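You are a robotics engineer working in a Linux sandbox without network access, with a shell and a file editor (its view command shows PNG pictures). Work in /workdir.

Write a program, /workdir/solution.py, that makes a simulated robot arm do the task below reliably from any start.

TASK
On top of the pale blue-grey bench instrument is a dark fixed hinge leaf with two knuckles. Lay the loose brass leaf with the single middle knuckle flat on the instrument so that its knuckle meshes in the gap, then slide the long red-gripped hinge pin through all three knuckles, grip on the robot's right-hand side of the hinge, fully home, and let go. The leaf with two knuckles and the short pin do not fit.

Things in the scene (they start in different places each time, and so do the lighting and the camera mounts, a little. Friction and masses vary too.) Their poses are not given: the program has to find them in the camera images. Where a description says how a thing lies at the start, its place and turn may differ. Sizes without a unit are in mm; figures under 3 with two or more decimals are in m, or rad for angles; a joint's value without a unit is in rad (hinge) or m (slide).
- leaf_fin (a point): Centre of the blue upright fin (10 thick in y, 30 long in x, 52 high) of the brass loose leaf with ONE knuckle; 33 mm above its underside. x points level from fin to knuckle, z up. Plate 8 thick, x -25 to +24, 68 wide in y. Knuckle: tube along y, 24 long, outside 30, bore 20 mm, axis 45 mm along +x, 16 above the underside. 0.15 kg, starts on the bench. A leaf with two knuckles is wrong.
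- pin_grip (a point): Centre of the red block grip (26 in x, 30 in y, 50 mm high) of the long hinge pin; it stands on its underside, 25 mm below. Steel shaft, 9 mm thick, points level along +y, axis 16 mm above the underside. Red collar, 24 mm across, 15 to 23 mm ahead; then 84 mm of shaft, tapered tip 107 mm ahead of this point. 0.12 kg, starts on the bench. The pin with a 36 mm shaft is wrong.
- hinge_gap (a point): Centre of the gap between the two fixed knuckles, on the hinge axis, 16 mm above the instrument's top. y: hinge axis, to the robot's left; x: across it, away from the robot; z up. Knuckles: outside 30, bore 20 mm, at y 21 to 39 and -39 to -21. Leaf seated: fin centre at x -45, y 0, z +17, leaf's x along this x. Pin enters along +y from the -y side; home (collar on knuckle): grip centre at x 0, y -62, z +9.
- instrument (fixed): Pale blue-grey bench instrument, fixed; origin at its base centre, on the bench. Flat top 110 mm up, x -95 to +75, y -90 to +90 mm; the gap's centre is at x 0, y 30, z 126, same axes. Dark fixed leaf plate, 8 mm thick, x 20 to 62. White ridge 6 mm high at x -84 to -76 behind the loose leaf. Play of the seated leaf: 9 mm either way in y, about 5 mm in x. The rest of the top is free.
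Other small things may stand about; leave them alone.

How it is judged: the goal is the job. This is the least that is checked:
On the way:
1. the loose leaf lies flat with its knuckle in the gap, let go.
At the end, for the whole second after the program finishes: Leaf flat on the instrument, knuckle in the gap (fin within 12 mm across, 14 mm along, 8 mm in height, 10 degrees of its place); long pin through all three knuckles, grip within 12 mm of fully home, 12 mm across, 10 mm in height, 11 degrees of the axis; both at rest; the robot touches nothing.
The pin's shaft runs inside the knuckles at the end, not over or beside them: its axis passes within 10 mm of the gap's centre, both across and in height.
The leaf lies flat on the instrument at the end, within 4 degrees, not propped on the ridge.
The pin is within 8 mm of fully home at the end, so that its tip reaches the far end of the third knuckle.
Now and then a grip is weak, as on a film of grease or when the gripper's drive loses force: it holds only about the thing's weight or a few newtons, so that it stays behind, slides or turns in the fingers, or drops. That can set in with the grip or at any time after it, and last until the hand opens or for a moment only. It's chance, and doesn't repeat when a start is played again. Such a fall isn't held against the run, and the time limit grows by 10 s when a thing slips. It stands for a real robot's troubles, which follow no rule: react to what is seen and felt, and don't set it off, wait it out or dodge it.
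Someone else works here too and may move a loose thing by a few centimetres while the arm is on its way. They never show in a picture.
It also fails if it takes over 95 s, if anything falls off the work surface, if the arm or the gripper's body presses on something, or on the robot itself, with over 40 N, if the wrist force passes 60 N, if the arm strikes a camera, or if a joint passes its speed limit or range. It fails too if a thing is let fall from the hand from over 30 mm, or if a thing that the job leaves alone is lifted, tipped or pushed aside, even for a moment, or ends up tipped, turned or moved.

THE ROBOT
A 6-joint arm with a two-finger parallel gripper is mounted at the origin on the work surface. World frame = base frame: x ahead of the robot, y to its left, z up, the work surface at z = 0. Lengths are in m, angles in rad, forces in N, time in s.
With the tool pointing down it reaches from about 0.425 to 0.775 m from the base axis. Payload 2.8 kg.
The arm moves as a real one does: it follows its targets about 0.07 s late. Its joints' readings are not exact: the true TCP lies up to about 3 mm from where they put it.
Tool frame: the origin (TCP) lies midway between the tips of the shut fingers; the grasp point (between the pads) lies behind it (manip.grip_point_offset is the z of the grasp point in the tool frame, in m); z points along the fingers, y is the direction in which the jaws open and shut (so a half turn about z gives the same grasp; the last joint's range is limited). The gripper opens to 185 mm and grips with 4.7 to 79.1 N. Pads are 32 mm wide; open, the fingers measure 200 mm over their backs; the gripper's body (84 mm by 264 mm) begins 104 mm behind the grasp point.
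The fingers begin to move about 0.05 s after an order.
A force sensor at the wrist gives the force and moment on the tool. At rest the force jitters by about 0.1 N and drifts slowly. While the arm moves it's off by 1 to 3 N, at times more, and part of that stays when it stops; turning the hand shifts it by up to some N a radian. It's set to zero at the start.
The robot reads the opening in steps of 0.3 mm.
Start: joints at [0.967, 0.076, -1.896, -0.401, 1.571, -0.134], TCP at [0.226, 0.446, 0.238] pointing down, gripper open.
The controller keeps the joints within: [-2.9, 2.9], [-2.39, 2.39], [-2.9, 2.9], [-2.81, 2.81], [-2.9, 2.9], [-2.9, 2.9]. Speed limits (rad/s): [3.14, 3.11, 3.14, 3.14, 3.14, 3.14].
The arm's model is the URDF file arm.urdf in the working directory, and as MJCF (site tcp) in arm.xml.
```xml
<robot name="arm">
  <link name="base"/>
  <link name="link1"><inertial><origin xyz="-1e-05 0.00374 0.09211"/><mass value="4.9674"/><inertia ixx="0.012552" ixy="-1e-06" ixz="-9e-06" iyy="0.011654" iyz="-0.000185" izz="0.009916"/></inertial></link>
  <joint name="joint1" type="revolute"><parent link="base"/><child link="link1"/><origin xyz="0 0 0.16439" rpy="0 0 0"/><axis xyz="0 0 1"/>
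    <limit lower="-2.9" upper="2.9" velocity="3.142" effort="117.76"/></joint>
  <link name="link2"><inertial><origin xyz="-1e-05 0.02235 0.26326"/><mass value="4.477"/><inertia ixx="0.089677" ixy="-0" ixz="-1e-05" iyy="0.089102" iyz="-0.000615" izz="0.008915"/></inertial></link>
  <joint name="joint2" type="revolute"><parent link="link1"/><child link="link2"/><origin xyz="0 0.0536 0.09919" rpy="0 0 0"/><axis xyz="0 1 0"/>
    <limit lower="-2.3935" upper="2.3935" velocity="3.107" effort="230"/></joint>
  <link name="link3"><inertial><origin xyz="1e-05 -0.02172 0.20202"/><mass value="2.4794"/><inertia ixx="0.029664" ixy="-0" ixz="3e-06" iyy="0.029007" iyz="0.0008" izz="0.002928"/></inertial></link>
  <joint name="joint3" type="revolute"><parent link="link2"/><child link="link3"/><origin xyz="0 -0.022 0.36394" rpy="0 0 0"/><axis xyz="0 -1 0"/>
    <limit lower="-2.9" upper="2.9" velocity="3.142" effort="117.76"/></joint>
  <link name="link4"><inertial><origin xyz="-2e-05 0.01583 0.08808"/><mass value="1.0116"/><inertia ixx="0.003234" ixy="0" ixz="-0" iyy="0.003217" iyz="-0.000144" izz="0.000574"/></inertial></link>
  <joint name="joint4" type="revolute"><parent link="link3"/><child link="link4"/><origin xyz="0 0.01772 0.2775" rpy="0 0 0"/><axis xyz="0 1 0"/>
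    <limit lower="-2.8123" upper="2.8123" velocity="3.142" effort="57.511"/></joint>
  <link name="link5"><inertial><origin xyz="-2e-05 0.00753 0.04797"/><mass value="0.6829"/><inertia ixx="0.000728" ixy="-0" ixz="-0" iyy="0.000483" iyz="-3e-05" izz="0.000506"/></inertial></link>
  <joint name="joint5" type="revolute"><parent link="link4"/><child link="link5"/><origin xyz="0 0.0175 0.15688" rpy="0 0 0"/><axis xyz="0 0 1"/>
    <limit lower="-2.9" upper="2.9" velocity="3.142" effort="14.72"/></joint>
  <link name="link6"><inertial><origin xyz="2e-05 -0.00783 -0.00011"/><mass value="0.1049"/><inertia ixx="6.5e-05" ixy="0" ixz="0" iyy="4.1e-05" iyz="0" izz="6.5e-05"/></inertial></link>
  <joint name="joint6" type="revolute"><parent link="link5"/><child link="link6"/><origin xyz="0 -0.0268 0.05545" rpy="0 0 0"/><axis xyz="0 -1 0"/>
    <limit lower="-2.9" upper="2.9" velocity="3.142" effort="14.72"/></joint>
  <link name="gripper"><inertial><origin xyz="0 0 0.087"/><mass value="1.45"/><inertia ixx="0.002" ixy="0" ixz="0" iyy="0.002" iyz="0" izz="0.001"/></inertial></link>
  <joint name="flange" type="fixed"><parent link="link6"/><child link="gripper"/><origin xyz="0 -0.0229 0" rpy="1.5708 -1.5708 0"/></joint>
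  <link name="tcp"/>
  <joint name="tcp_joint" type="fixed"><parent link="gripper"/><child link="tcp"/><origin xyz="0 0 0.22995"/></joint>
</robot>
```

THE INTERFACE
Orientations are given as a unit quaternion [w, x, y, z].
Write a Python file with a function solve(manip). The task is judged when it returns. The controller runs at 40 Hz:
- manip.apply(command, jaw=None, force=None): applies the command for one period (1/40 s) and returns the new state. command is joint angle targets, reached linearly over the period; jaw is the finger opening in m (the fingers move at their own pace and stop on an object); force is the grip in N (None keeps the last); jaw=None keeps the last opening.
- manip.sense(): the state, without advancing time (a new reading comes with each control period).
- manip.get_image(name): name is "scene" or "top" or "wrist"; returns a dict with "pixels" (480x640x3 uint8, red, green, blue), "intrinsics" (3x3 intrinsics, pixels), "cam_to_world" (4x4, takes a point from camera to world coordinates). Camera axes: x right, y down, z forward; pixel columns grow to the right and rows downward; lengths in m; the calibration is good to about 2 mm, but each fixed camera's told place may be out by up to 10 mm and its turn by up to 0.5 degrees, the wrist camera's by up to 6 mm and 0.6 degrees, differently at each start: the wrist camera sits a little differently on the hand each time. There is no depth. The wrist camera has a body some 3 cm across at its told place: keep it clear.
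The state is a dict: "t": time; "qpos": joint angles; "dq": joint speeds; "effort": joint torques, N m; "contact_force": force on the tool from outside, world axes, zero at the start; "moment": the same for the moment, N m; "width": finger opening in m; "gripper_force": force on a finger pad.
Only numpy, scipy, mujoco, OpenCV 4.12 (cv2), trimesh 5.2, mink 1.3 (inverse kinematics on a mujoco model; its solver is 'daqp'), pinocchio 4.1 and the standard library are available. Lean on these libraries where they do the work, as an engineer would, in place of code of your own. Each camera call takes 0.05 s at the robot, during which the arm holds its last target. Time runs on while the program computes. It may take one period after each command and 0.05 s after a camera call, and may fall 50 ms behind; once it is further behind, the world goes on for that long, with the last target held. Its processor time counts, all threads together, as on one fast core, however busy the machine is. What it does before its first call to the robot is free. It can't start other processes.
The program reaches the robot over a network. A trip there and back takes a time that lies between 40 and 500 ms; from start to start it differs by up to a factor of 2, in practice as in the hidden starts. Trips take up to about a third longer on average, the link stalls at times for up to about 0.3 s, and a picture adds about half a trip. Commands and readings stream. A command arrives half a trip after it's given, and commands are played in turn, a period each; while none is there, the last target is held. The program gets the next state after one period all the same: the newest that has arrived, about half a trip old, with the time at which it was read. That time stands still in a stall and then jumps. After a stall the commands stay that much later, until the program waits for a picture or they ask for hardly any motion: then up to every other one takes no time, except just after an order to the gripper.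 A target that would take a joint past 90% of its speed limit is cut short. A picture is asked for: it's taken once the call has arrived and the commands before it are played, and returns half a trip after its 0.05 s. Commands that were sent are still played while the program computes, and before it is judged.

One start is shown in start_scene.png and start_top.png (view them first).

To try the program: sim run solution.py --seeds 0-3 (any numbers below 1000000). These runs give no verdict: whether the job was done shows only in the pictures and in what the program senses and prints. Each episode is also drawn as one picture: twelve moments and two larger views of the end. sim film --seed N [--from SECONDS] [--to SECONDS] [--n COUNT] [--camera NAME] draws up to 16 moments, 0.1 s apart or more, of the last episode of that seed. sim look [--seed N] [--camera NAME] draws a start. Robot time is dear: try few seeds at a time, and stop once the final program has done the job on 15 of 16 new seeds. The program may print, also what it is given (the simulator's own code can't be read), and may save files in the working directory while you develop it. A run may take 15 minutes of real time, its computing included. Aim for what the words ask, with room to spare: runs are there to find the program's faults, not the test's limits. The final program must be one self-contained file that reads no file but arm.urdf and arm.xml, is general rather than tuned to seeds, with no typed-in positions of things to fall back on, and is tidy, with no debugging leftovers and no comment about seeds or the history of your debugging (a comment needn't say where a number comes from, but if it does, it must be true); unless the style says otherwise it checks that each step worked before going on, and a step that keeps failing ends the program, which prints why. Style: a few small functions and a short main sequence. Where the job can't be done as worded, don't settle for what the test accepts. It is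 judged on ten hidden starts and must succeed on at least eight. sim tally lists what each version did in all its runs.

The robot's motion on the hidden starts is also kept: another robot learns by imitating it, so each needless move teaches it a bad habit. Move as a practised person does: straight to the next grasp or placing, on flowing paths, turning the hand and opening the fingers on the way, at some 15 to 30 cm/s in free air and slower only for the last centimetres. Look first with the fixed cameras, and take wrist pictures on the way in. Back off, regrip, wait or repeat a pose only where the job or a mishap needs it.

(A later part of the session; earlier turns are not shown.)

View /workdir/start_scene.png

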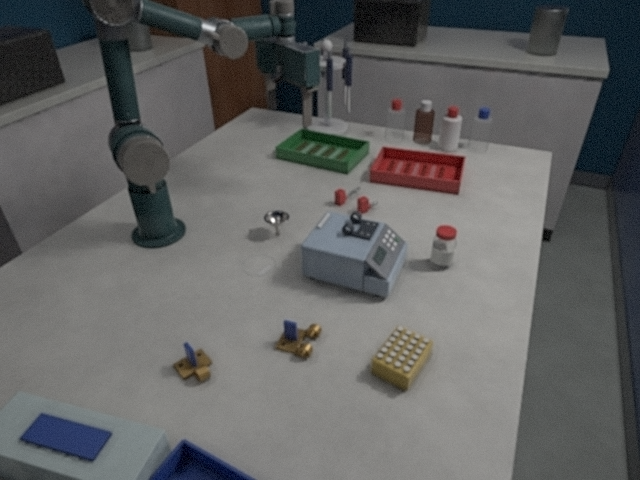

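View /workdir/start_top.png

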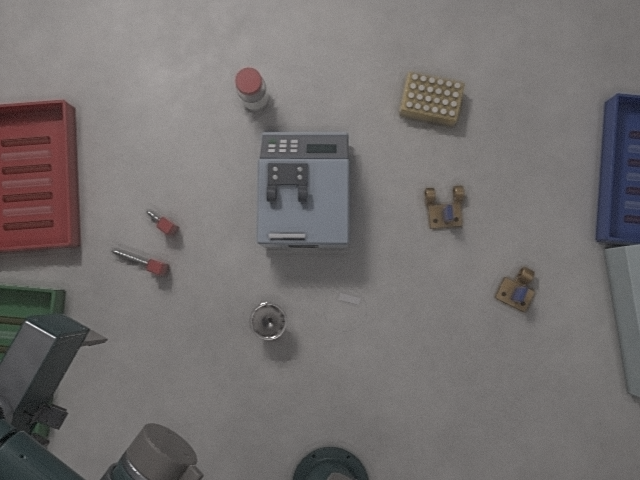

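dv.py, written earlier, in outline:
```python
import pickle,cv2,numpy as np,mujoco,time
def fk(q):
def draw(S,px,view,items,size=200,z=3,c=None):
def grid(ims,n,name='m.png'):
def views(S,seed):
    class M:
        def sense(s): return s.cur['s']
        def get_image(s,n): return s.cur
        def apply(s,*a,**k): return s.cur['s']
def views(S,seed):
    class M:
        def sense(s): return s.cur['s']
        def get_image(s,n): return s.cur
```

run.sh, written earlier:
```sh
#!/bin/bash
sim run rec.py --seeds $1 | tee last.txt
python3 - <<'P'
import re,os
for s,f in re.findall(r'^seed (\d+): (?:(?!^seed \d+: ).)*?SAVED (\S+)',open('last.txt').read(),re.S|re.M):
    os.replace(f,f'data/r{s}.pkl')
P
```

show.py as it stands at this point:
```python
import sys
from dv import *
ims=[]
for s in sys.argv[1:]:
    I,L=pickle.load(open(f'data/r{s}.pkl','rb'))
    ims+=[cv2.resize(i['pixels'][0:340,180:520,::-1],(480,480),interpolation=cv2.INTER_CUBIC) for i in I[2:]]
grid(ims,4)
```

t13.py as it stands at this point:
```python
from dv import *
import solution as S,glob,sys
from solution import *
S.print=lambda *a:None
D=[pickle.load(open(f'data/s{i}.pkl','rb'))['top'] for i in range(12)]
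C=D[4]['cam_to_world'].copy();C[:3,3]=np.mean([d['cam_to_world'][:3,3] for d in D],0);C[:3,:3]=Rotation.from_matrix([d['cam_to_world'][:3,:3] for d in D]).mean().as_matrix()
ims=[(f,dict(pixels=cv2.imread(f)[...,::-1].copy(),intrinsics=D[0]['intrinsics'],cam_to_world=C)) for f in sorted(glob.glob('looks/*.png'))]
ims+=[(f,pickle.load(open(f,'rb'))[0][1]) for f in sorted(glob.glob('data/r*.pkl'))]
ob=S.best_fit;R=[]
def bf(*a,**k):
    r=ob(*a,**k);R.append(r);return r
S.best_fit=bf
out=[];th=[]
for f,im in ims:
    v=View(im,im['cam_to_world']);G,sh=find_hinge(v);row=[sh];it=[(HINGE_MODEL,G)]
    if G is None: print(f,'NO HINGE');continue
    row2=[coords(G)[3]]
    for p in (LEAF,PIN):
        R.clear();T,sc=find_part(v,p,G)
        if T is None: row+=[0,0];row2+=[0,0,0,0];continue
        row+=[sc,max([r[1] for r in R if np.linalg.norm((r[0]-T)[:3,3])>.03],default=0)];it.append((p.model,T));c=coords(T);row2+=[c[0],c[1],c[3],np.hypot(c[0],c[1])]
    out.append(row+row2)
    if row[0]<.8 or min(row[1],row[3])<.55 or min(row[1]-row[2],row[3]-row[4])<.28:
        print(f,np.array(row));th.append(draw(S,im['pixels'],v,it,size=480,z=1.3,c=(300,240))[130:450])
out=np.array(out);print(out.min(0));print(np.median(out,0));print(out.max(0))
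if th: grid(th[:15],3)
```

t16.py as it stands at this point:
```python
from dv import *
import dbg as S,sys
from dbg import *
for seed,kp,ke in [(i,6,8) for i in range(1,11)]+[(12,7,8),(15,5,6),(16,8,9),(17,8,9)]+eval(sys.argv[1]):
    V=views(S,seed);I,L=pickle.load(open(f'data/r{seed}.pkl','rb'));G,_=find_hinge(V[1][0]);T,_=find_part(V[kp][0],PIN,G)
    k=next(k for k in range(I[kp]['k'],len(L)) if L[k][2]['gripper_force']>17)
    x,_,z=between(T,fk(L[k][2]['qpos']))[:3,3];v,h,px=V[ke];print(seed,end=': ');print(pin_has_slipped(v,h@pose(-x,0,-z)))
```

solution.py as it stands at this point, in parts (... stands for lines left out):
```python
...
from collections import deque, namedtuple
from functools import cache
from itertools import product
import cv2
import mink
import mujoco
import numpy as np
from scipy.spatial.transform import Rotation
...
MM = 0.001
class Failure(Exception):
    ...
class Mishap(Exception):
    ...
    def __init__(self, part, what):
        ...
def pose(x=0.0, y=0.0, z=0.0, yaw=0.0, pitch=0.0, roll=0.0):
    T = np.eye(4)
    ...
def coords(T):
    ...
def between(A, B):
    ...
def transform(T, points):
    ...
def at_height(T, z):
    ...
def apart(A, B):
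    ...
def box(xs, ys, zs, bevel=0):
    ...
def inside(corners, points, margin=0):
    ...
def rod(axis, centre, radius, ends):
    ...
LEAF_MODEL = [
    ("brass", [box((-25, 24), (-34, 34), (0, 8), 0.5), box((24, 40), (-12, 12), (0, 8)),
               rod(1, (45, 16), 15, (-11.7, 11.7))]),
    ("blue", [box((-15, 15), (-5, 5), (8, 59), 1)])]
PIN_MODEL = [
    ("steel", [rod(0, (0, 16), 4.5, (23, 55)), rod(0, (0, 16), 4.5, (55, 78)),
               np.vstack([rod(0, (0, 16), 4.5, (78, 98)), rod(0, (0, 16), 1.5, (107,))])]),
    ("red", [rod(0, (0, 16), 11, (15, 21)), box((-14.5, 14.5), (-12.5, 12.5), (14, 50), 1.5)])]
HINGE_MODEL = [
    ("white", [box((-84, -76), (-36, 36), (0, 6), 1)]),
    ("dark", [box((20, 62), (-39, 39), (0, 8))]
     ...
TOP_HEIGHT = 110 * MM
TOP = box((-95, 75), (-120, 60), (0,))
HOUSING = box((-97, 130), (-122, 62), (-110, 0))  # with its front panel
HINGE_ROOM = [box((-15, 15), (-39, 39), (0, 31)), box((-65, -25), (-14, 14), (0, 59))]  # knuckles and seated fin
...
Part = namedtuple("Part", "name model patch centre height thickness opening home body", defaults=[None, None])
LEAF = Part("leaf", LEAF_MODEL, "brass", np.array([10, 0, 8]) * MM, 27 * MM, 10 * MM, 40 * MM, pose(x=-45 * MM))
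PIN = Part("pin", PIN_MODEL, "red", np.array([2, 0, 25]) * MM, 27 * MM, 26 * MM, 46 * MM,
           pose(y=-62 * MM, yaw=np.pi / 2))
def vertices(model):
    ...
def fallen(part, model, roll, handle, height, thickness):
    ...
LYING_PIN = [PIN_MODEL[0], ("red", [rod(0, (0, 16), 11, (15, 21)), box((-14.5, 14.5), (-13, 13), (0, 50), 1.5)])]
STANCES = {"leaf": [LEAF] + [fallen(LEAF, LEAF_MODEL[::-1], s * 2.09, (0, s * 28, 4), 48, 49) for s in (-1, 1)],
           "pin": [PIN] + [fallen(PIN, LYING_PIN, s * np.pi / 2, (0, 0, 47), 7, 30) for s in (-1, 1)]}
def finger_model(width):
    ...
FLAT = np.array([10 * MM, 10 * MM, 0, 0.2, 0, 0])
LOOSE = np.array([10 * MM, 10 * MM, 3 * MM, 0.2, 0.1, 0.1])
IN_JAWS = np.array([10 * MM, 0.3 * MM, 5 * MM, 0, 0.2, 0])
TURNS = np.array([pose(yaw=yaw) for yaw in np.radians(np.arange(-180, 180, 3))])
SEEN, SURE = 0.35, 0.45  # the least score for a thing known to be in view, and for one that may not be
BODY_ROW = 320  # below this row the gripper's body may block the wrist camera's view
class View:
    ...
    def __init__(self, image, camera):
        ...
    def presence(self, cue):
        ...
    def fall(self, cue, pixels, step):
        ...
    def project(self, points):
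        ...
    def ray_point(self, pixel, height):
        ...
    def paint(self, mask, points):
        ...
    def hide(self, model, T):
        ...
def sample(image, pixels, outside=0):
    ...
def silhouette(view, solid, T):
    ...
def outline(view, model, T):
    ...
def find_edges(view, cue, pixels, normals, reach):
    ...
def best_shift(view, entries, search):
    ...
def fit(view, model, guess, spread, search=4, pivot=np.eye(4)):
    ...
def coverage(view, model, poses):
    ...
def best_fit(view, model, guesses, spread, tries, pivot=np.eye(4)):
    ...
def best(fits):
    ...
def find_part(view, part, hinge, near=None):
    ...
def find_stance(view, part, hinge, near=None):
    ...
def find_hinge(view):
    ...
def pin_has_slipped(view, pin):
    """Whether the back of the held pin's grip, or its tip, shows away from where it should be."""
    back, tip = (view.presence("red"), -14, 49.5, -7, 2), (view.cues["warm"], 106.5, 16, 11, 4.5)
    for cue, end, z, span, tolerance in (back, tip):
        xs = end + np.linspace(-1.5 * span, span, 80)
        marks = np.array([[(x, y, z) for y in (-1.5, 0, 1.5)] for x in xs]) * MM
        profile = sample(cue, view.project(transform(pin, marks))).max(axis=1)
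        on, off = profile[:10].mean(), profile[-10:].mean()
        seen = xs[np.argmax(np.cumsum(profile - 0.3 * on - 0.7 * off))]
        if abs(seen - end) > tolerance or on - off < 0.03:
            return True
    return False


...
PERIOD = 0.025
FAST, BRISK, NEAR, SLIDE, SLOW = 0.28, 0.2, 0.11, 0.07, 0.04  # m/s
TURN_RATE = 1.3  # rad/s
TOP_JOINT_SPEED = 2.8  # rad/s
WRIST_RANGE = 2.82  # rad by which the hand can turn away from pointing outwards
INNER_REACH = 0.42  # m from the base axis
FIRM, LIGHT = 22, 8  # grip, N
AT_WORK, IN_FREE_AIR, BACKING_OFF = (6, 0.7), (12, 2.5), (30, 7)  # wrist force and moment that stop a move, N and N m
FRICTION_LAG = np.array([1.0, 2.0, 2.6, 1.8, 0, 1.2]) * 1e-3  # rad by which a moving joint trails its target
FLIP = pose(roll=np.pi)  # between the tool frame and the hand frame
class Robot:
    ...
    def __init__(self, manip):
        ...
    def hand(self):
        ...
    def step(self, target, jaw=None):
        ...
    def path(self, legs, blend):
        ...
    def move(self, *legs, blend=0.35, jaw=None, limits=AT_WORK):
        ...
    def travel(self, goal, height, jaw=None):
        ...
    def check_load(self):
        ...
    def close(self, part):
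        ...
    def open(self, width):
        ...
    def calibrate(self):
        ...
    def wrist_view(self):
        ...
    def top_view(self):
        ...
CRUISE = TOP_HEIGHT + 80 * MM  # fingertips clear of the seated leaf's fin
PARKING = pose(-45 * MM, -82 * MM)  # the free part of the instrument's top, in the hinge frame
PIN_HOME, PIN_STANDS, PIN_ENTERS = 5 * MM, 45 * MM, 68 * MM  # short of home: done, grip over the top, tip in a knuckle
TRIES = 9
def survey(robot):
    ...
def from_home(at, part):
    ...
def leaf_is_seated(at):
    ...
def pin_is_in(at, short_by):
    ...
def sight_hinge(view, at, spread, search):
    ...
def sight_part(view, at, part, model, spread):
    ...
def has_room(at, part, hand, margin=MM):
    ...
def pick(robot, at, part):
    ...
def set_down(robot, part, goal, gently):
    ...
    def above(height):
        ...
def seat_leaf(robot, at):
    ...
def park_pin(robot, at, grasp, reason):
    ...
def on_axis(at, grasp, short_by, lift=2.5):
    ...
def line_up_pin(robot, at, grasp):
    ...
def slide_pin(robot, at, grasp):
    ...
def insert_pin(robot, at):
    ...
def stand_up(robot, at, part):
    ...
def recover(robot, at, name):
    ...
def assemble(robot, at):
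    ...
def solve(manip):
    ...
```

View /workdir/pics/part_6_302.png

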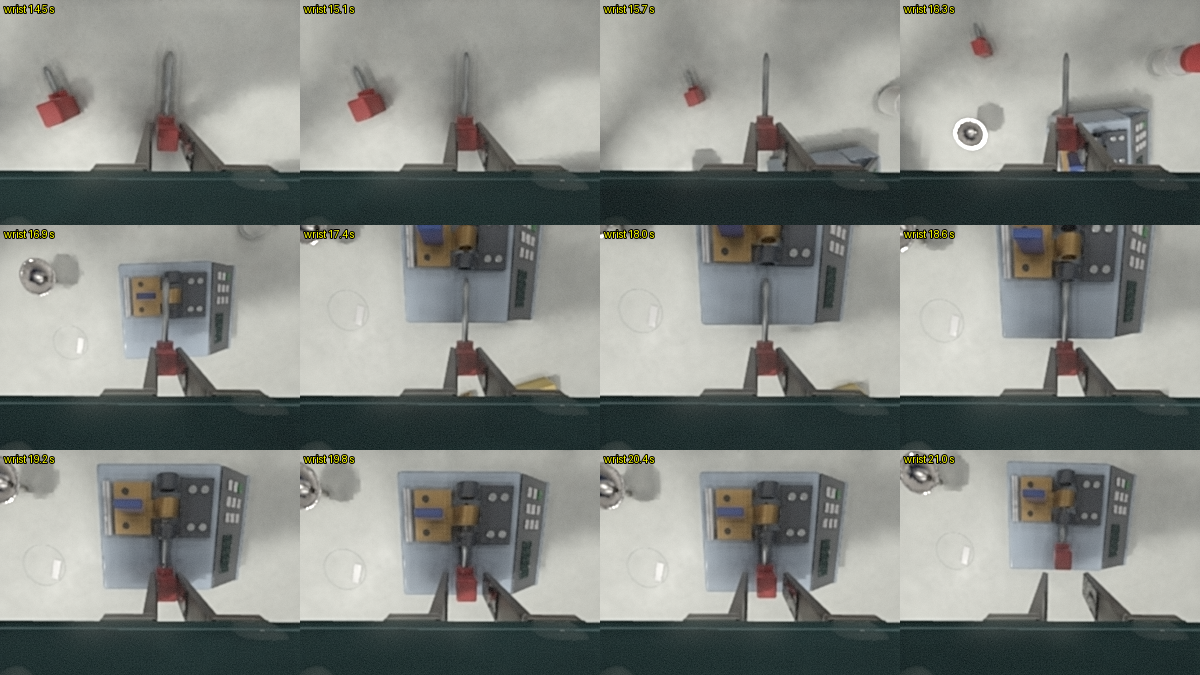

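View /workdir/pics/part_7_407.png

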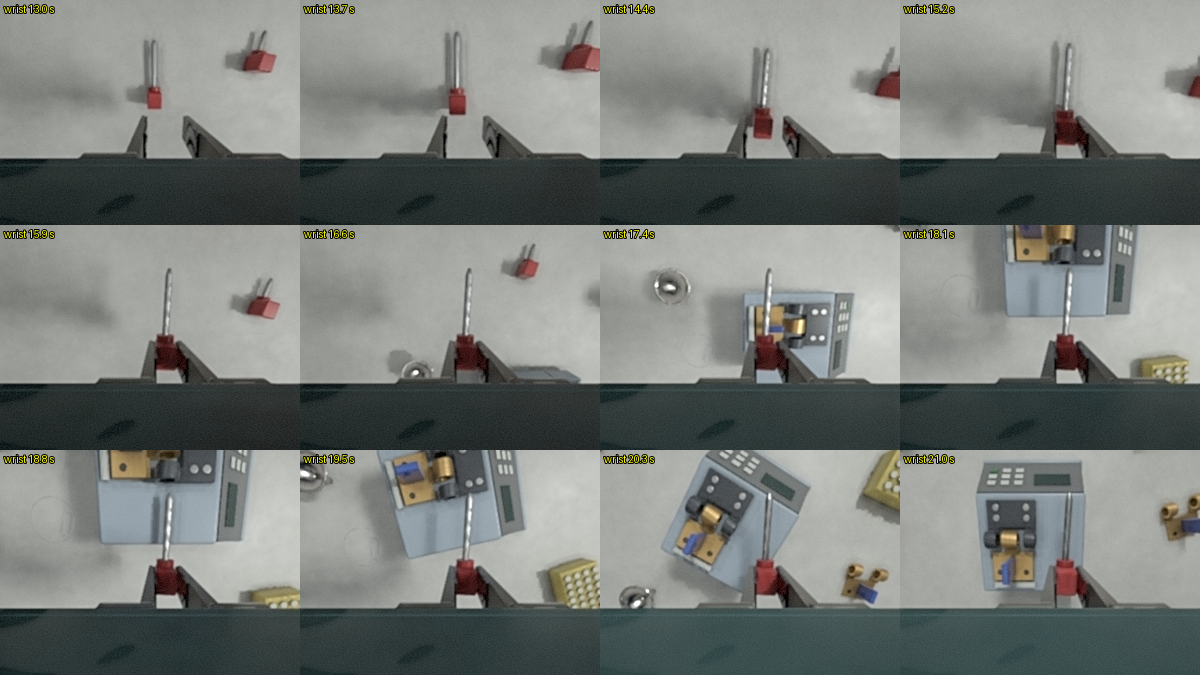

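```bash
cd /workdir && sim tally | tail -30; ls -lt pics | head -16
```

```text
version 1, probe0.py: 1 runs, on seeds 1; peak wrist force 0 N, highest fall 0 mm, largest shift of a thing to be left alone 0 mm
version 2, probe1.py: 12 runs, on seeds 0-11; peak wrist force 0 N, highest fall 0 mm, largest shift of a thing to be left alone 0 mm
version 3, probe2.py: 1 runs, on seeds 1; peak wrist force 3 N, highest fall 0 mm, largest shift of a thing to be left alone 0 mm
version 4, rec.py: 10 runs, on seeds 1-10; peak wrist force 11 N, highest fall 0 mm, largest shift of a thing to be left alone 0 mm
version 5, rec.py: 12 runs, on seeds 11-18; peak wrist force 72 N, highest fall 144 mm, largest shift of a thing to be left alone 25 mm
version 6, rec.py: 4 runs, on seeds 19-22; peak wrist force 6 N, highest fall 138 mm, largest shift of a thing to be left alone 0 mm
version 7, rec.py: 1 runs, on seeds 23; peak wrist force 6 N, highest fall 0 mm, largest shift of a thing to be left alone 0 mm
version 8, rec_tip.py: 2 runs, on seeds 15; peak wrist force 15 N, highest fall 99 mm, largest shift of a thing to be left alone 0 mm
version 9, rec_tip.py: 1 runs, on seeds 15; peak wrist force 15 N, highest fall 115 mm, largest shift of a thing to be left alone 0 mm
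version 10, rec_tip.py: 1 runs, on seeds 15; peak wrist force 6 N, highest fall 6 mm, largest shift of a thing to be left alone 0 mm
version 11, solution.py: 8 runs, on seeds 300-307; peak wrist force 11 N, highest fall 0 mm, largest shift of a thing to be left alone 0 mm
version 12, solution.py as it stands: 10 runs, on seeds 302,306,400-407; peak wrist force 30 N, highest fall 0 mm, largest shift of a thing to be left alone 0 mm
total 100616
-rw-r--r-- 1 agent agent 1037679 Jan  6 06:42 part_7_407.png
-rw-r--r-- 1 agent agent 1027562 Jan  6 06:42 part_6_302.png
-rw-r--r-- 1 agent agent 1804871 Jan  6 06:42 film_63_407.png
-rw-r--r-- 1 agent agent 1832741 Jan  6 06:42 film_63_406.png
-rw-r--r-- 1 agent agent 1812721 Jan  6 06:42 film_63_405.png
-rw-r--r-- 1 agent agent 1855254 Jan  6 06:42 film_63_404.png
-rw-r--r-- 1 agent agent 1784845 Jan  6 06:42 film_63_403.png
-rw-r--r-- 1 agent agent 1852850 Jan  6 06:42 film_63_402.png
-rw-r--r-- 1 agent agent 1789186 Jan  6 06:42 film_63_401.png
-rw-r--r-- 1 agent agent 1782891 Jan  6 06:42 film_63_400.png
-rw-r--r-- 1 agent agent 1843717 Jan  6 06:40 film_55_306.png
-rw-r--r-- 1 agent agent 1798265 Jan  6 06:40 film_55_302.png
-rw-r--r-- 1 agent agent 1196535 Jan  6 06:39 part_5_302.png
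-rw-r--r-- 1 agent agent 1354554 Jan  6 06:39 part_4_306.png
-rw-r--r-- 1 agent agent 1801937 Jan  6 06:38 film_53_307.png
```

```bash
cd /workdir && sim film --seed 302 --from 19.5 --to 26.2 --n 16 --camera wrist; ./run.sh 302,306,407
```

```text
picture: /workdir/pics/part_8_302.png
seed 302: ran (29.74 s, 0.26 s of it while the program computed)
  peaks (forces smoothed over 0.04 s; joint_speed as a share of its limit): {'wrist_N': 14.23, 'joint_speed': 0.33}; upsets: ['leaf was moved 35 mm at 3.1 s']
  printed:
    the pin is held only weakly: trying again
    done: leaf +0.6 mm across and +0.1 mm along its seat, pin +1.3 mm from home
    SAVED data/new_3810209.pkl t=28.4
seed 306: ran (22.77 s, 0.08 s of it while the program computed)
  peaks (forces smoothed over 0.04 s; joint_speed as a share of its limit): {'wrist_N': 5.88, 'joint_speed': 0.27}; upsets: ['leaf was moved 31 mm at 2.7 s']
  printed:
    done: leaf +0.4 mm across and +0.7 mm along its seat, pin +1.6 mm from home
    SAVED data/new_4006992.pkl t=21.4
seed 407: ran (23.53 s, 0.13 s of it while the program computed)
  peaks (forces smoothed over 0.04 s; joint_speed as a share of its limit): {'wrist_N': 2.63, 'joint_speed': 0.28}
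  printed:
    done: leaf -0.2 mm across and +1.1 mm along its seat, pin +0.7 mm from home
    SAVED data/new_3641980.pkl t=22.1
seed 302 drawn, picture: /workdir/pics/film_66_302.png
seed 306 drawn, picture: /workdir/pics/film_66_306.png
seed 407 drawn, picture: /workdir/pics/film_66_407.png
3 run
```

View /workdir/pics/part_8_302.png

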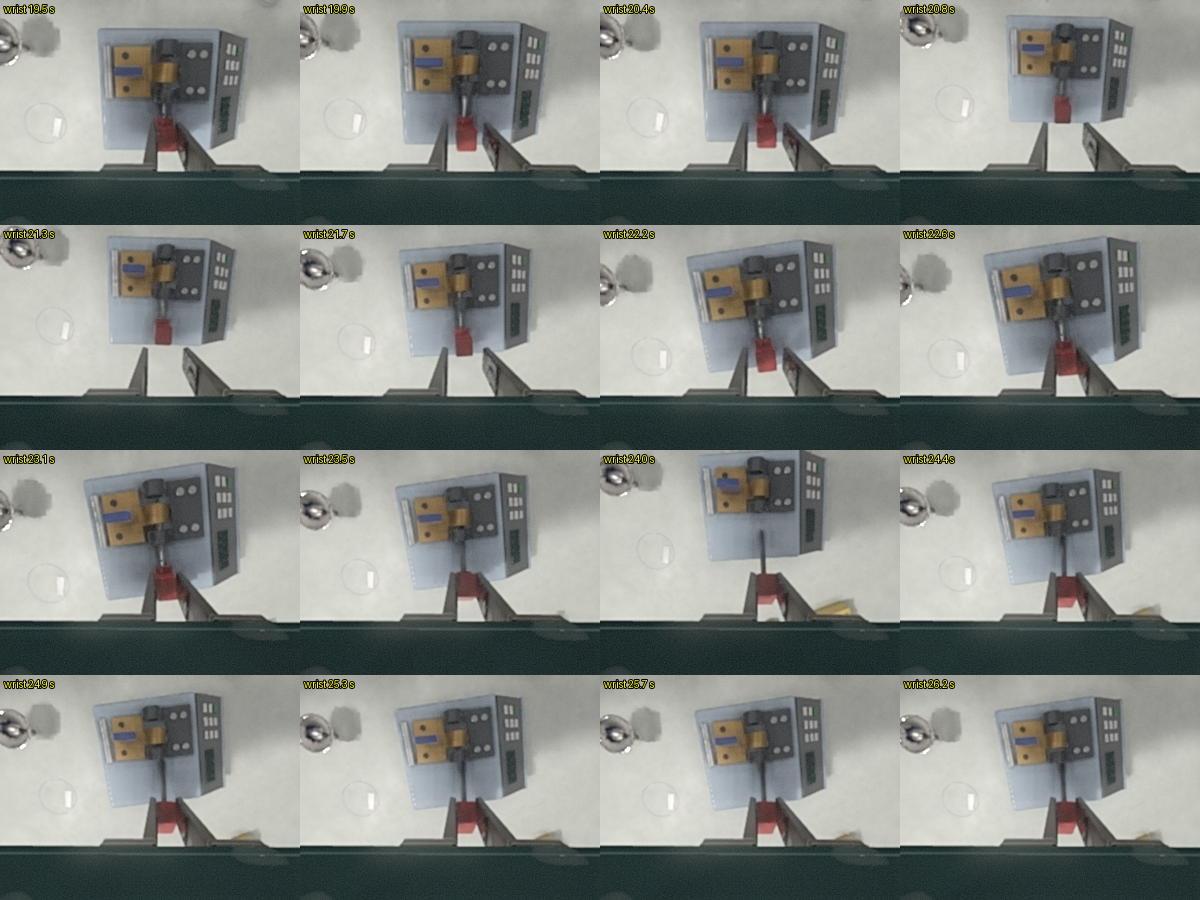

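```bash
cd /workdir && sed 's/        if abs(seen - end) > tolerance or on - off < 0.03:/        print("%+.1f (%.2f %.2f)"%(seen-end,on,off),end=" | ")\n        if 0:/' solution.py > dbg.py && python3 -c "
import pickle
for s in (302,306,407):
    I,L=pickle.load(open(f'data/r{s}.pkl','rb'));print(s,[(i['name'],i['k']) for i in I])
"; python3 t16.py '[(306,5,6),(407,5,6)]'
cat > t17.py <<'E'
from dv import *
import glob
for f in sorted(glob.glob('data/r*.pkl')):
    I,L=pickle.load(open(f,'rb'))
    if len(I)<8: continue
    a,b=I[-2]['k'],I[-1]['k']
    F=np.array([l[2]['contact_force'] for l in L[a:b]]);M=np.array([l[2]['moment'] for l in L[a:b]]);J=[l[1] for l in L[a:b]]
    n=next((i for i,j in enumerate(J) if j),len(J))
    if n<20: continue
    f_=np.linalg.norm(F[:n]-F[0],axis=1);m_=np.linalg.norm(M[:n]-M[0],axis=1)
    print(f,n,'F',np.array([f_[i:i+n//8].max() for i in range(0,n//8*8,n//8)]),'M',np.array([m_[i:i+n//8].max() for i in range(0,n//8*8,n//8)]))
E
python3 t17.py
```

```text
302 [('wrist', 0), ('top', 0), ('wrist', 153), ('wrist', 320), ('wrist', 380), ('wrist', 482), ('wrist', 675), ('wrist', 713), ('wrist', 920), ('wrist', 1012)]
306 [('wrist', 0), ('top', 0), ('wrist', 146), ('wrist', 304), ('wrist', 360), ('wrist', 460), ('wrist', 647), ('wrist', 744)]
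407 [('wrist', 0), ('top', 0), ('wrist', 156), ('wrist', 315), ('wrist', 379), ('wrist', 484), ('wrist', 674), ('wrist', 773)]
1: +0.5 (1.00 0.00) | +0.9 (-0.05 -0.12) | False
2: -0.1 (1.00 0.00) | +0.9 (-0.03 -0.12) | False
3: +0.1 (1.00 0.01) | +1.3 (-0.04 -0.20) | False
4: -0.1 (1.00 0.00) | -0.1 (-0.06 -0.14) | False
5: -0.1 (1.00 0.00) | +1.6 (-0.04 -0.17) | False
6: +0.5 (1.00 0.00) | +1.3 (-0.02 -0.15) | False
7: +0.3 (1.00 0.01) | +1.3 (-0.03 -0.18) | False
8: -0.4 (1.00 0.01) | -0.5 (-0.11 -0.18) | False
9: +0.5 (1.00 0.00) | +1.6 (-0.08 -0.15) | False
10: +0.1 (1.00 0.00) | +1.3 (-0.06 -0.17) | False
12: -0.4 (1.00 0.01) | -1.2 (-0.04 -0.15) | False
15: -0.1 (1.00 0.00) | +0.6 (-0.04 -0.13) | False
16: -0.6 (1.00 0.01) | -2.2 (-0.07 -0.16) | False
17: +9.2 (0.16 0.00) | +2.3 (-0.05 -0.18) | False
306: -0.8 (1.00 0.00) | +2.3 (-0.04 -0.20) | False
407: -0.4 (1.00 0.04) | -1.9 (-0.06 -0.14) | False
data/r1.pkl 87 F [1.13 1.51 1.77 1.36 1.49 0.87 1.17 1.09] M [0.06 0.05 0.04 0.02 0.02 0.02 0.01 0.02]
data/r10.pkl 87 F [0.35 1.14 1.56 1.91 1.7  1.62 1.7  1.31] M [0.02 0.08 0.03 0.05 0.02 0.02 0.03 0.04]
data/r11.pkl 85 F [0.49 1.19 1.2  0.91 1.06 0.97 1.28 1.1 ] M [0.01 0.07 0.03 0.02 0.01 0.01 0.01 0.04]
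data/r12.pkl 85 F [0.48 1.49 1.58 1.16 1.6  1.47 1.31 1.06] M [0.03 0.05 0.05 0.04 0.04 0.06 0.04 0.05]
data/r13.pkl 76 F [1.15 4.19 3.38 3.47 1.53 3.46 2.94 2.47] M [0.02 0.14 0.13 0.05 0.02 0.04 0.02 0.01]
data/r15.pkl 85 F [0.37 0.84 1.12 0.92 0.93 1.15 0.73 1.29] M [0.02 0.08 0.04 0.03 0.03 0.02 0.02 0.02]
data/r16.pkl 96 F [1.57 2.18 1.53 1.16 1.02 0.95 2.49 1.57] M [0.07 0.1  0.07 0.04 0.04 0.03 0.39 0.11]
data/r17.pkl 142 F [1.81 3.01 3.12 2.21 1.89 1.86 1.86 1.87] M [0.12 0.08 0.06 0.07 0.09 0.09 0.09 0.07]
data/r2.pkl 87 F [0.56 1.01 0.81 1.89 1.29 1.38 1.52 1.06] M [0.03 0.07 0.12 0.12 0.02 0.01 0.02 0.03]
data/r23.pkl 78 F [0.36 1.1  1.61 1.46 1.34 1.05 1.15 1.1 ] M [0.01 0.04 0.07 0.03 0.02 0.01 0.02 0.04]
data/r3.pkl 87 F [0.63 1.32 0.87 1.27 1.06 1.31 1.59 1.17] M [0.05 0.03 0.04 0.04 0.04 0.05 0.05 0.06]
data/r302.pkl 78 F [0.54 1.61 2.18 0.86 1.76 1.18 1.6  1.34] M [0.05 0.04 0.04 0.02 0.02 0.01 0.02 0.04]
data/r306.pkl 78 F [0.36 0.65 1.37 1.58 1.81 1.77 1.64 0.91] M [0.02 0.05 0.06 0.02 0.02 0.02 0.02 0.04]
data/r4.pkl 87 F [0.98 1.02 1.35 1.29 1.42 1.18 1.   1.03] M [0.04 0.05 0.04 0.02 0.02 0.03 0.02 0.03]
data/r407.pkl 78 F [0.83 1.06 1.39 1.24 1.3  1.04 1.02 1.26] M [0.04 0.05 0.03 0.01 0.02 0.06 0.14 0.04]
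data/r5.pkl 87 F [0.71 1.08 0.85 1.32 1.17 1.44 1.35 0.8 ] M [0.02 0.06 0.04 0.05 0.05 0.05 0.04 0.05]
data/r6.pkl 87 F [0.51 1.22 0.95 1.31 1.13 1.17 1.2  1.26] M [0.02 0.05 0.03 0.02 0.05 0.03 0.03 0.03]
data/r7.pkl 86 F [0.35 0.92 1.73 2.23 1.18 1.32 1.02 1.32] M [0.04 0.07 0.03 0.02 0.02 0.02 0.02 0.03]
data/r8.pkl 87 F [0.44 0.77 1.05 0.89 0.98 1.35 1.76 1.78] M [0.02 0.02 0.02 0.02 0.02 0.02 0.02 0.04]
data/r9.pkl 87 F [0.39 1.06 1.13 1.34 1.38 1.96 1.24 0.94] M [0.02 0.07 0.03 0.06 0.02 0.03 0.02 0.11]
```

```bash
cd /workdir && cat > t18.py <<'E'
from dv import *
import solution as S,sys
from solution import *
ims=[]
for seed,kp,ke in [(306,5,6),(407,5,6),(302,7,8),(16,8,9),(8,6,8),(12,7,8)]:
    V=views(S,seed);I,L=pickle.load(open(f'data/r{seed}.pkl','rb'));G,_=find_hinge(V[1][0]);T,_=find_part(V[kp][0],PIN,G)
    k=next(k for k in range(I[kp]['k'],len(L)) if L[k][2]['gripper_force']>17)
    x,_,z=between(T,fk(L[k][2]['qpos']))[:3,3];v,h,px=V[ke];pin=h@pose(-x,0,-z)
    print(seed,[[int(pin_has_slipped(v,pin@pose(dx*MM,dy*MM))) for dx in (-1,0,1)] for dy in (-1.5,-.7,0,.7,1.5)])
    xs=np.arange(90,122,2.);u=v.project(transform(pin,np.array([(x,0,16) for x in xs])*MM))
    print('   ',sample(v.cues['warm'],u[None])[0])
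    im=cv2.resize(px[...,::-1],None,fx=4,fy=4,interpolation=cv2.INTER_CUBIC)
    for p in u[[0,8,14]]: cv2.circle(im,tuple(np.rint(p*4+1.5).astype(int)),2,(0,255,0),-1)
    ims.append(cv2.getRectSubPix(im,(400,400),tuple(map(float,u[8]*4))))
grid(ims,3)
E
python3 t18.py
```

View /workdir/m.png

```text
306 [[0, 0, 0], [0, 0, 0], [0, 0, 0], [0, 0, 0], [1, 0, 0]]
    [-0.04 -0.04 -0.04 -0.04 -0.04 -0.03 -0.03 -0.02 -0.04 -0.14 -0.16 -0.17 -0.2  -0.22 -0.19 -0.12]
407 [[0, 0, 0], [0, 0, 0], [1, 0, 0], [1, 0, 1], [1, 1, 1]]
    [-0.12 -0.11 -0.12 -0.13 -0.13 -0.13 -0.13 -0.12 -0.13 -0.13 -0.13 -0.14 -0.13 -0.14 -0.18 -0.14]
302 [[0, 0, 0], [0, 0, 0], [0, 0, 0], [0, 0, 0], [0, 0, 0]]
    [-0.05 -0.06 -0.06 -0.06 -0.07 -0.08 -0.09 -0.1  -0.12 -0.14 -0.15 -0.16 -0.16 -0.16 -0.14 -0.15]
16 [[0, 0, 0], [0, 0, 0], [0, 0, 0], [0, 0, 0], [0, 0, 0]]
    [-0.08 -0.08 -0.08 -0.08 -0.08 -0.09 -0.1  -0.13 -0.17 -0.16 -0.17 -0.17 -0.17 -0.17 -0.16 -0.14]
8 [[0, 0, 0], [0, 0, 0], [0, 0, 0], [0, 0, 0], [0, 0, 0]]
    [-0.11 -0.12 -0.11 -0.11 -0.11 -0.11 -0.11 -0.12 -0.16 -0.17 -0.18 -0.18 -0.18 -0.21 -0.18 -0.18]
12 [[0, 0, 0], [0, 0, 0], [0, 0, 0], [0, 0, 0], [0, 0, 0]]
    [-0.06 -0.06 -0.06 -0.06 -0.07 -0.07 -0.09 -0.12 -0.16 -0.15 -0.16 -0.16 -0.16 -0.15 -0.2  -0.19]
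```

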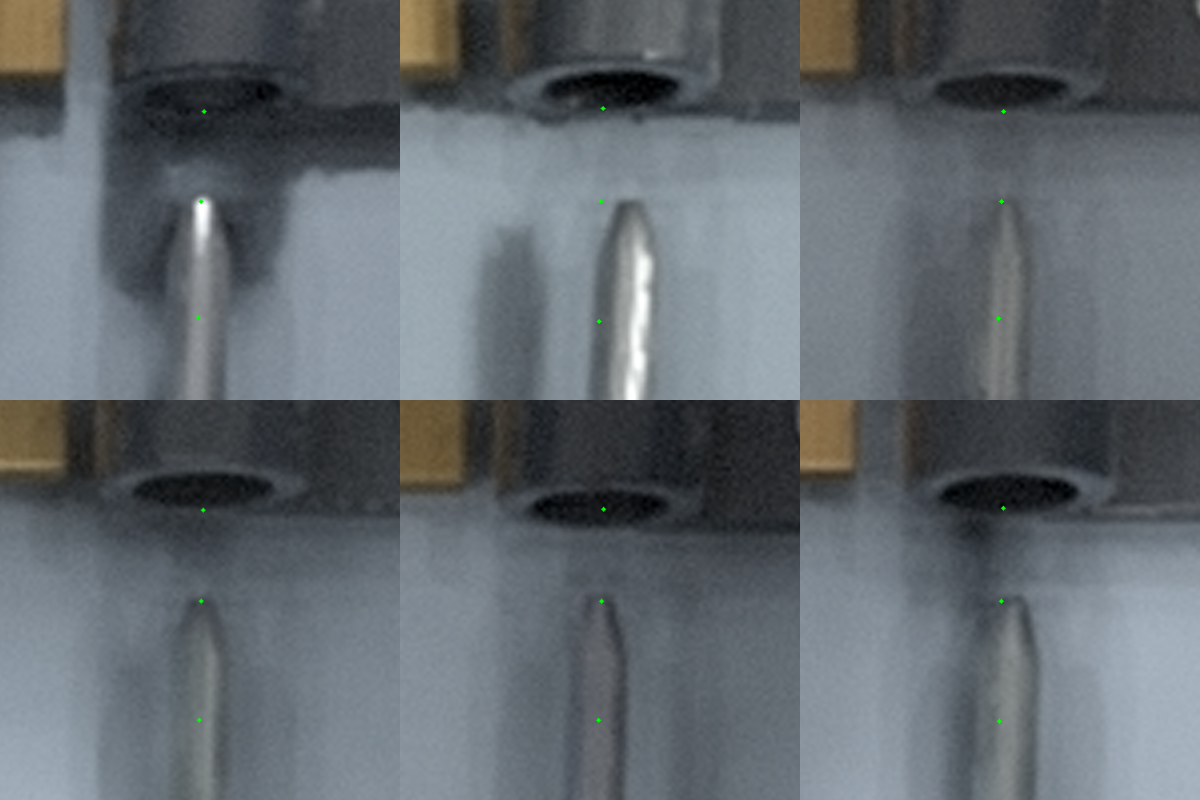

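```bash
cd /workdir && cat > t19.py <<'E'
from dv import *
import solution as S,sys
from solution import *
ims=[]
for seed,kp,ke in [(i,6,8) for i in range(1,11)]+[(12,7,8),(15,5,6),(16,8,9),(306,5,6),(407,5,6),(302,7,8)]:
    V=views(S,seed);I,L=pickle.load(open(f'data/r{seed}.pkl','rb'));G,_=find_hinge(V[1][0]);T,_=find_part(V[kp][0],PIN,G)
    k=next(k for k in range(I[kp]['k'],len(L)) if L[k][2]['gripper_force']>17)
    c=coords(between(T,fk(L[k][2]['qpos'])));x,_,z=c[:3];v,h,px=V[ke];pin=h@pose(-x,0,-z)
    out=[]
    for xs in (range(46,60,2),range(62,78,2),range(82,98,2)):
        ys=np.arange(-6,6.1,.25);sh=box(xs,range(-4,5),(16,))
        out.append(ys[np.argmax([sample(v.cues['warm'],v.project(transform(pin@pose(y=y*MM),sh))[None]).mean() for y in ys])])
    sh=box(range(66,98,2),range(-4,5),(16,))
    P=max((pin@pose(yaw=a) for a in np.linspace(-.06,.06,25)),key=lambda T:sample(v.cues['warm'],v.project(transform(T,sh))[None]).mean())
    print(seed,out,'yaw',coords(between(pin,P))[3]*57.3,'grasp',c*U)
    im=cv2.resize(px[...,::-1],None,fx=2,fy=2,interpolation=cv2.INTER_CUBIC)
    for Q,col in((pin,(0,0,255)),(P,(0,255,0))):
      for p in v.project(transform(Q,box((30,60,90),(-4.5,4.5),(16,)))).tolist()+v.project(transform(Q,box((107,),(0,),(16,)))).tolist(): cv2.circle(im,tuple(np.rint(np.array(p)*2+.5).astype(int)),1,col,-1)
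    ims.append(cv2.getRectSubPix(im,(150,480),tuple(map(float,v.project(transform(pin,box((60,),(0,),(16,))))[0]*2))))
grid(ims,8)
E
python3 t19.py
```

View /workdir/m.png

```text
1 [np.float64(-1.25), np.float64(-2.0), np.float64(-0.75)] yaw -1.146 grasp [-0.71  1.65 23.39 -2.69  0.2   0.24]
2 [np.float64(0.75), np.float64(-0.75), np.float64(0.0)] yaw -3.721936561825e-16 grasp [ 0.22  2.51 23.61 -0.48  0.04  0.3 ]
3 [np.float64(0.25), np.float64(-0.5), np.float64(-0.75)] yaw -0.2865 grasp [-0.17  2.41 23.68 -0.25  0.14  0.26]
4 [np.float64(-0.75), np.float64(-0.5), np.float64(0.25)] yaw 2.6280461946126707e-16 grasp [ 0.47  2.27 24.3   0.26 -0.    0.29]
5 [np.float64(0.25), np.float64(-1.0), np.float64(-2.5)] yaw -1.4324999999999999 grasp [-0.75  2.   23.99  0.04  0.13  0.27]
6 [np.float64(0.25), np.float64(0.0), np.float64(-0.5)] yaw -0.2864999999999993 grasp [-0.72  2.12 24.05  1.29  0.18  0.17]
7 [np.float64(-0.75), np.float64(-0.5), np.float64(-0.75)] yaw -0.5729999999999996 grasp [-0.15  0.72 24.99 -0.01 -0.01  0.16]
8 [np.float64(1.75), np.float64(-1.0), np.float64(-1.75)] yaw -1.145999999999999 grasp [-0.3   2.51 23.94 -0.33  0.16  0.26]
9 [np.float64(0.0), np.float64(-0.25), np.float64(-1.0)] yaw -0.5729999999999991 grasp [-0.69  1.56 23.69 -3.63  0.18  0.26]
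10 [np.float64(1.25), np.float64(1.25), np.float64(-1.0)] yaw 0.2864999999999999 grasp [-1.65  1.35 24.32 -2.4   0.22  0.17]
12 [np.float64(-1.0), np.float64(-1.0), np.float64(-1.75)] yaw -1.145999999999999 grasp [ 0.47  1.04 25.65  0.14  0.06  0.12]
15 [np.float64(-0.25), np.float64(0.0), np.float64(-0.5)] yaw -0.2864999999999984 grasp [ 0.43  0.64 26.08  0.09  0.05  0.06]
16 [np.float64(-1.25), np.float64(-1.25), np.float64(-0.75)] yaw -0.5729999999999997 grasp [-0.47  0.83 25.49  3.78  0.05  0.17]
306 [np.float64(0.5), np.float64(-0.25), np.float64(-0.5)] yaw -0.2865000000000002 grasp [ 0.83  0.93 25.47  0.13  0.06  0.08]
407 [np.float64(-3.0), np.float64(-4.0), np.float64(-4.75)] yaw -3.1515000000000004 grasp [ 1.12  0.69 25.73  0.2   0.04  0.06]
302 [np.float64(0.5), np.float64(-0.25), np.float64(-0.5)] yaw -0.2864999999999998 grasp [-0.5   1.1  25.23  0.02  0.07  0.15]
```

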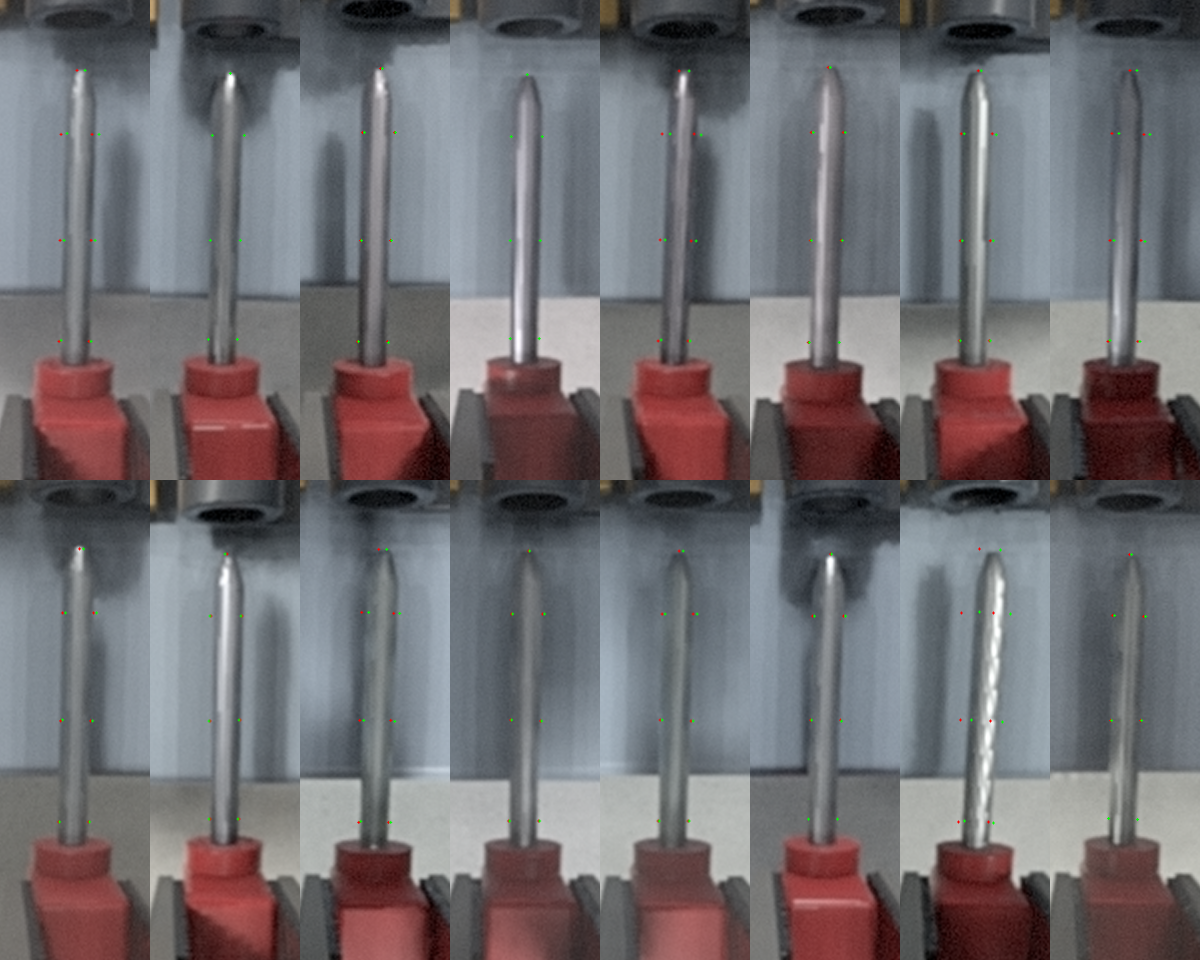

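```bash
cd /workdir && cat > t20.py <<'E'
from dv import *
import solution as S,sys,glob
from solution import *
ims=[]
for f in sorted(glob.glob('data/r*.pkl')):
    I,L=pickle.load(open(f,'rb'));im=I[0]
    told=between(fk(im['s']['qpos']),im['cam_to_world']);v=View(im,told);v.hidden[BODY_ROW:]=1
    spread = np.array([3 * MM, 3 * MM, 3 * MM, 0.005, 0.005, 0.005])
    T,share=fit(v,finger_model(im['s']['width']),np.eye(4),spread,search=18,pivot=told)
    print(f,coords(between(told,between(T,told)))*U,'%.2f'%share)
    if f in('data/r407.pkl','data/r12.pkl','data/r306.pkl'): ims.append(draw(S,im['pixels'],v,[(finger_model(im['s']['width']),T)],size=640,z=2,c=(320,240))[500:900])
print(coords(told)*U)
grid(ims,1)
E
python3 t20.py
```

View /workdir/m.png

```text
data/r1.pkl [ 3.03 -1.99  0.44  0.22  0.07  0.16] 0.99
data/r10.pkl [ 2.7  -2.44 -3.37  0.25  0.14  0.01] 0.98
data/r11.pkl [-2.36 -3.51 -2.57 -0.19 -0.3   0.14] 0.99
data/r12.pkl [-0.87  1.25  4.45 -0.09  0.15  0.1 ] 0.99
data/r13.pkl [-3.91 -1.05  2.98 -0.2  -0.17 -0.22] 0.99
data/r15.pkl [ 3.72  1.32  3.74 -0.07  0.22  0.52] 0.99
data/r16.pkl [ 0.24 -3.28  2.24 -0.17 -0.14  0.17] 0.99
data/r17.pkl [ 0.05  2.61  5.03 -0.42 -0.14  0.01] 0.99
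data/r18.pkl [-1.76 -4.1   3.18 -0.25 -0.03  0.08] 0.99
data/r19.pkl [ 1.43 -1.94  0.07 -0.42  0.1  -0.31] 0.93
data/r2.pkl [-1.81 -3.73 -1.44 -0.36 -0.15  0.03] 0.98
data/r20.pkl [-1.01  0.36  2.45  0.12 -0.    0.27] 0.95
data/r21.pkl [-1.02  1.91  2.43 -0.09 -0.21  0.08] 0.99
data/r22.pkl [-1.53 -2.96 -2.2  -0.48 -0.14 -0.24] 0.75
data/r23.pkl [-1.49 -1.63  4.6  -0.29 -0.15  0.35] 0.99
data/r3.pkl [ 0.91 -2.14  2.43 -0.49 -0.43 -0.31] 0.91
data/r302.pkl [-1.4  -4.82 -1.2  -0.38 -0.1   0.11] 0.99
data/r306.pkl [-2.4  -2.06 -1.59 -0.37 -0.34 -0.12] 0.89
data/r4.pkl [-0.94  2.97 -3.93  0.39  0.03  0.17] 0.99
data/r407.pkl [-0.23  3.15  3.94 -0.07 -0.13 -0.09] 0.97
data/r5.pkl [-2.01  4.87 -0.87 -0.2  -0.12 -0.03] 1.00
data/r6.pkl [-2.59 -0.87  4.26  0.21  0.03  0.18] 0.98
data/r7.pkl [ 0.53  0.67  1.65  0.24 -0.05  0.37] 0.92
data/r8.pkl [ 0.92 -1.17  1.21 -0.41 -0.13  0.17] 0.99
data/r9.pkl [-3.22 -0.88  1.82 -0.03 -0.1  -0.31] 0.99
data/real15.pkl [ 3.72  1.32  3.74 -0.07  0.22  0.52] 0.99
[ 67.49  19.45 208.09 -89.99  -0.08 168.  ]
```

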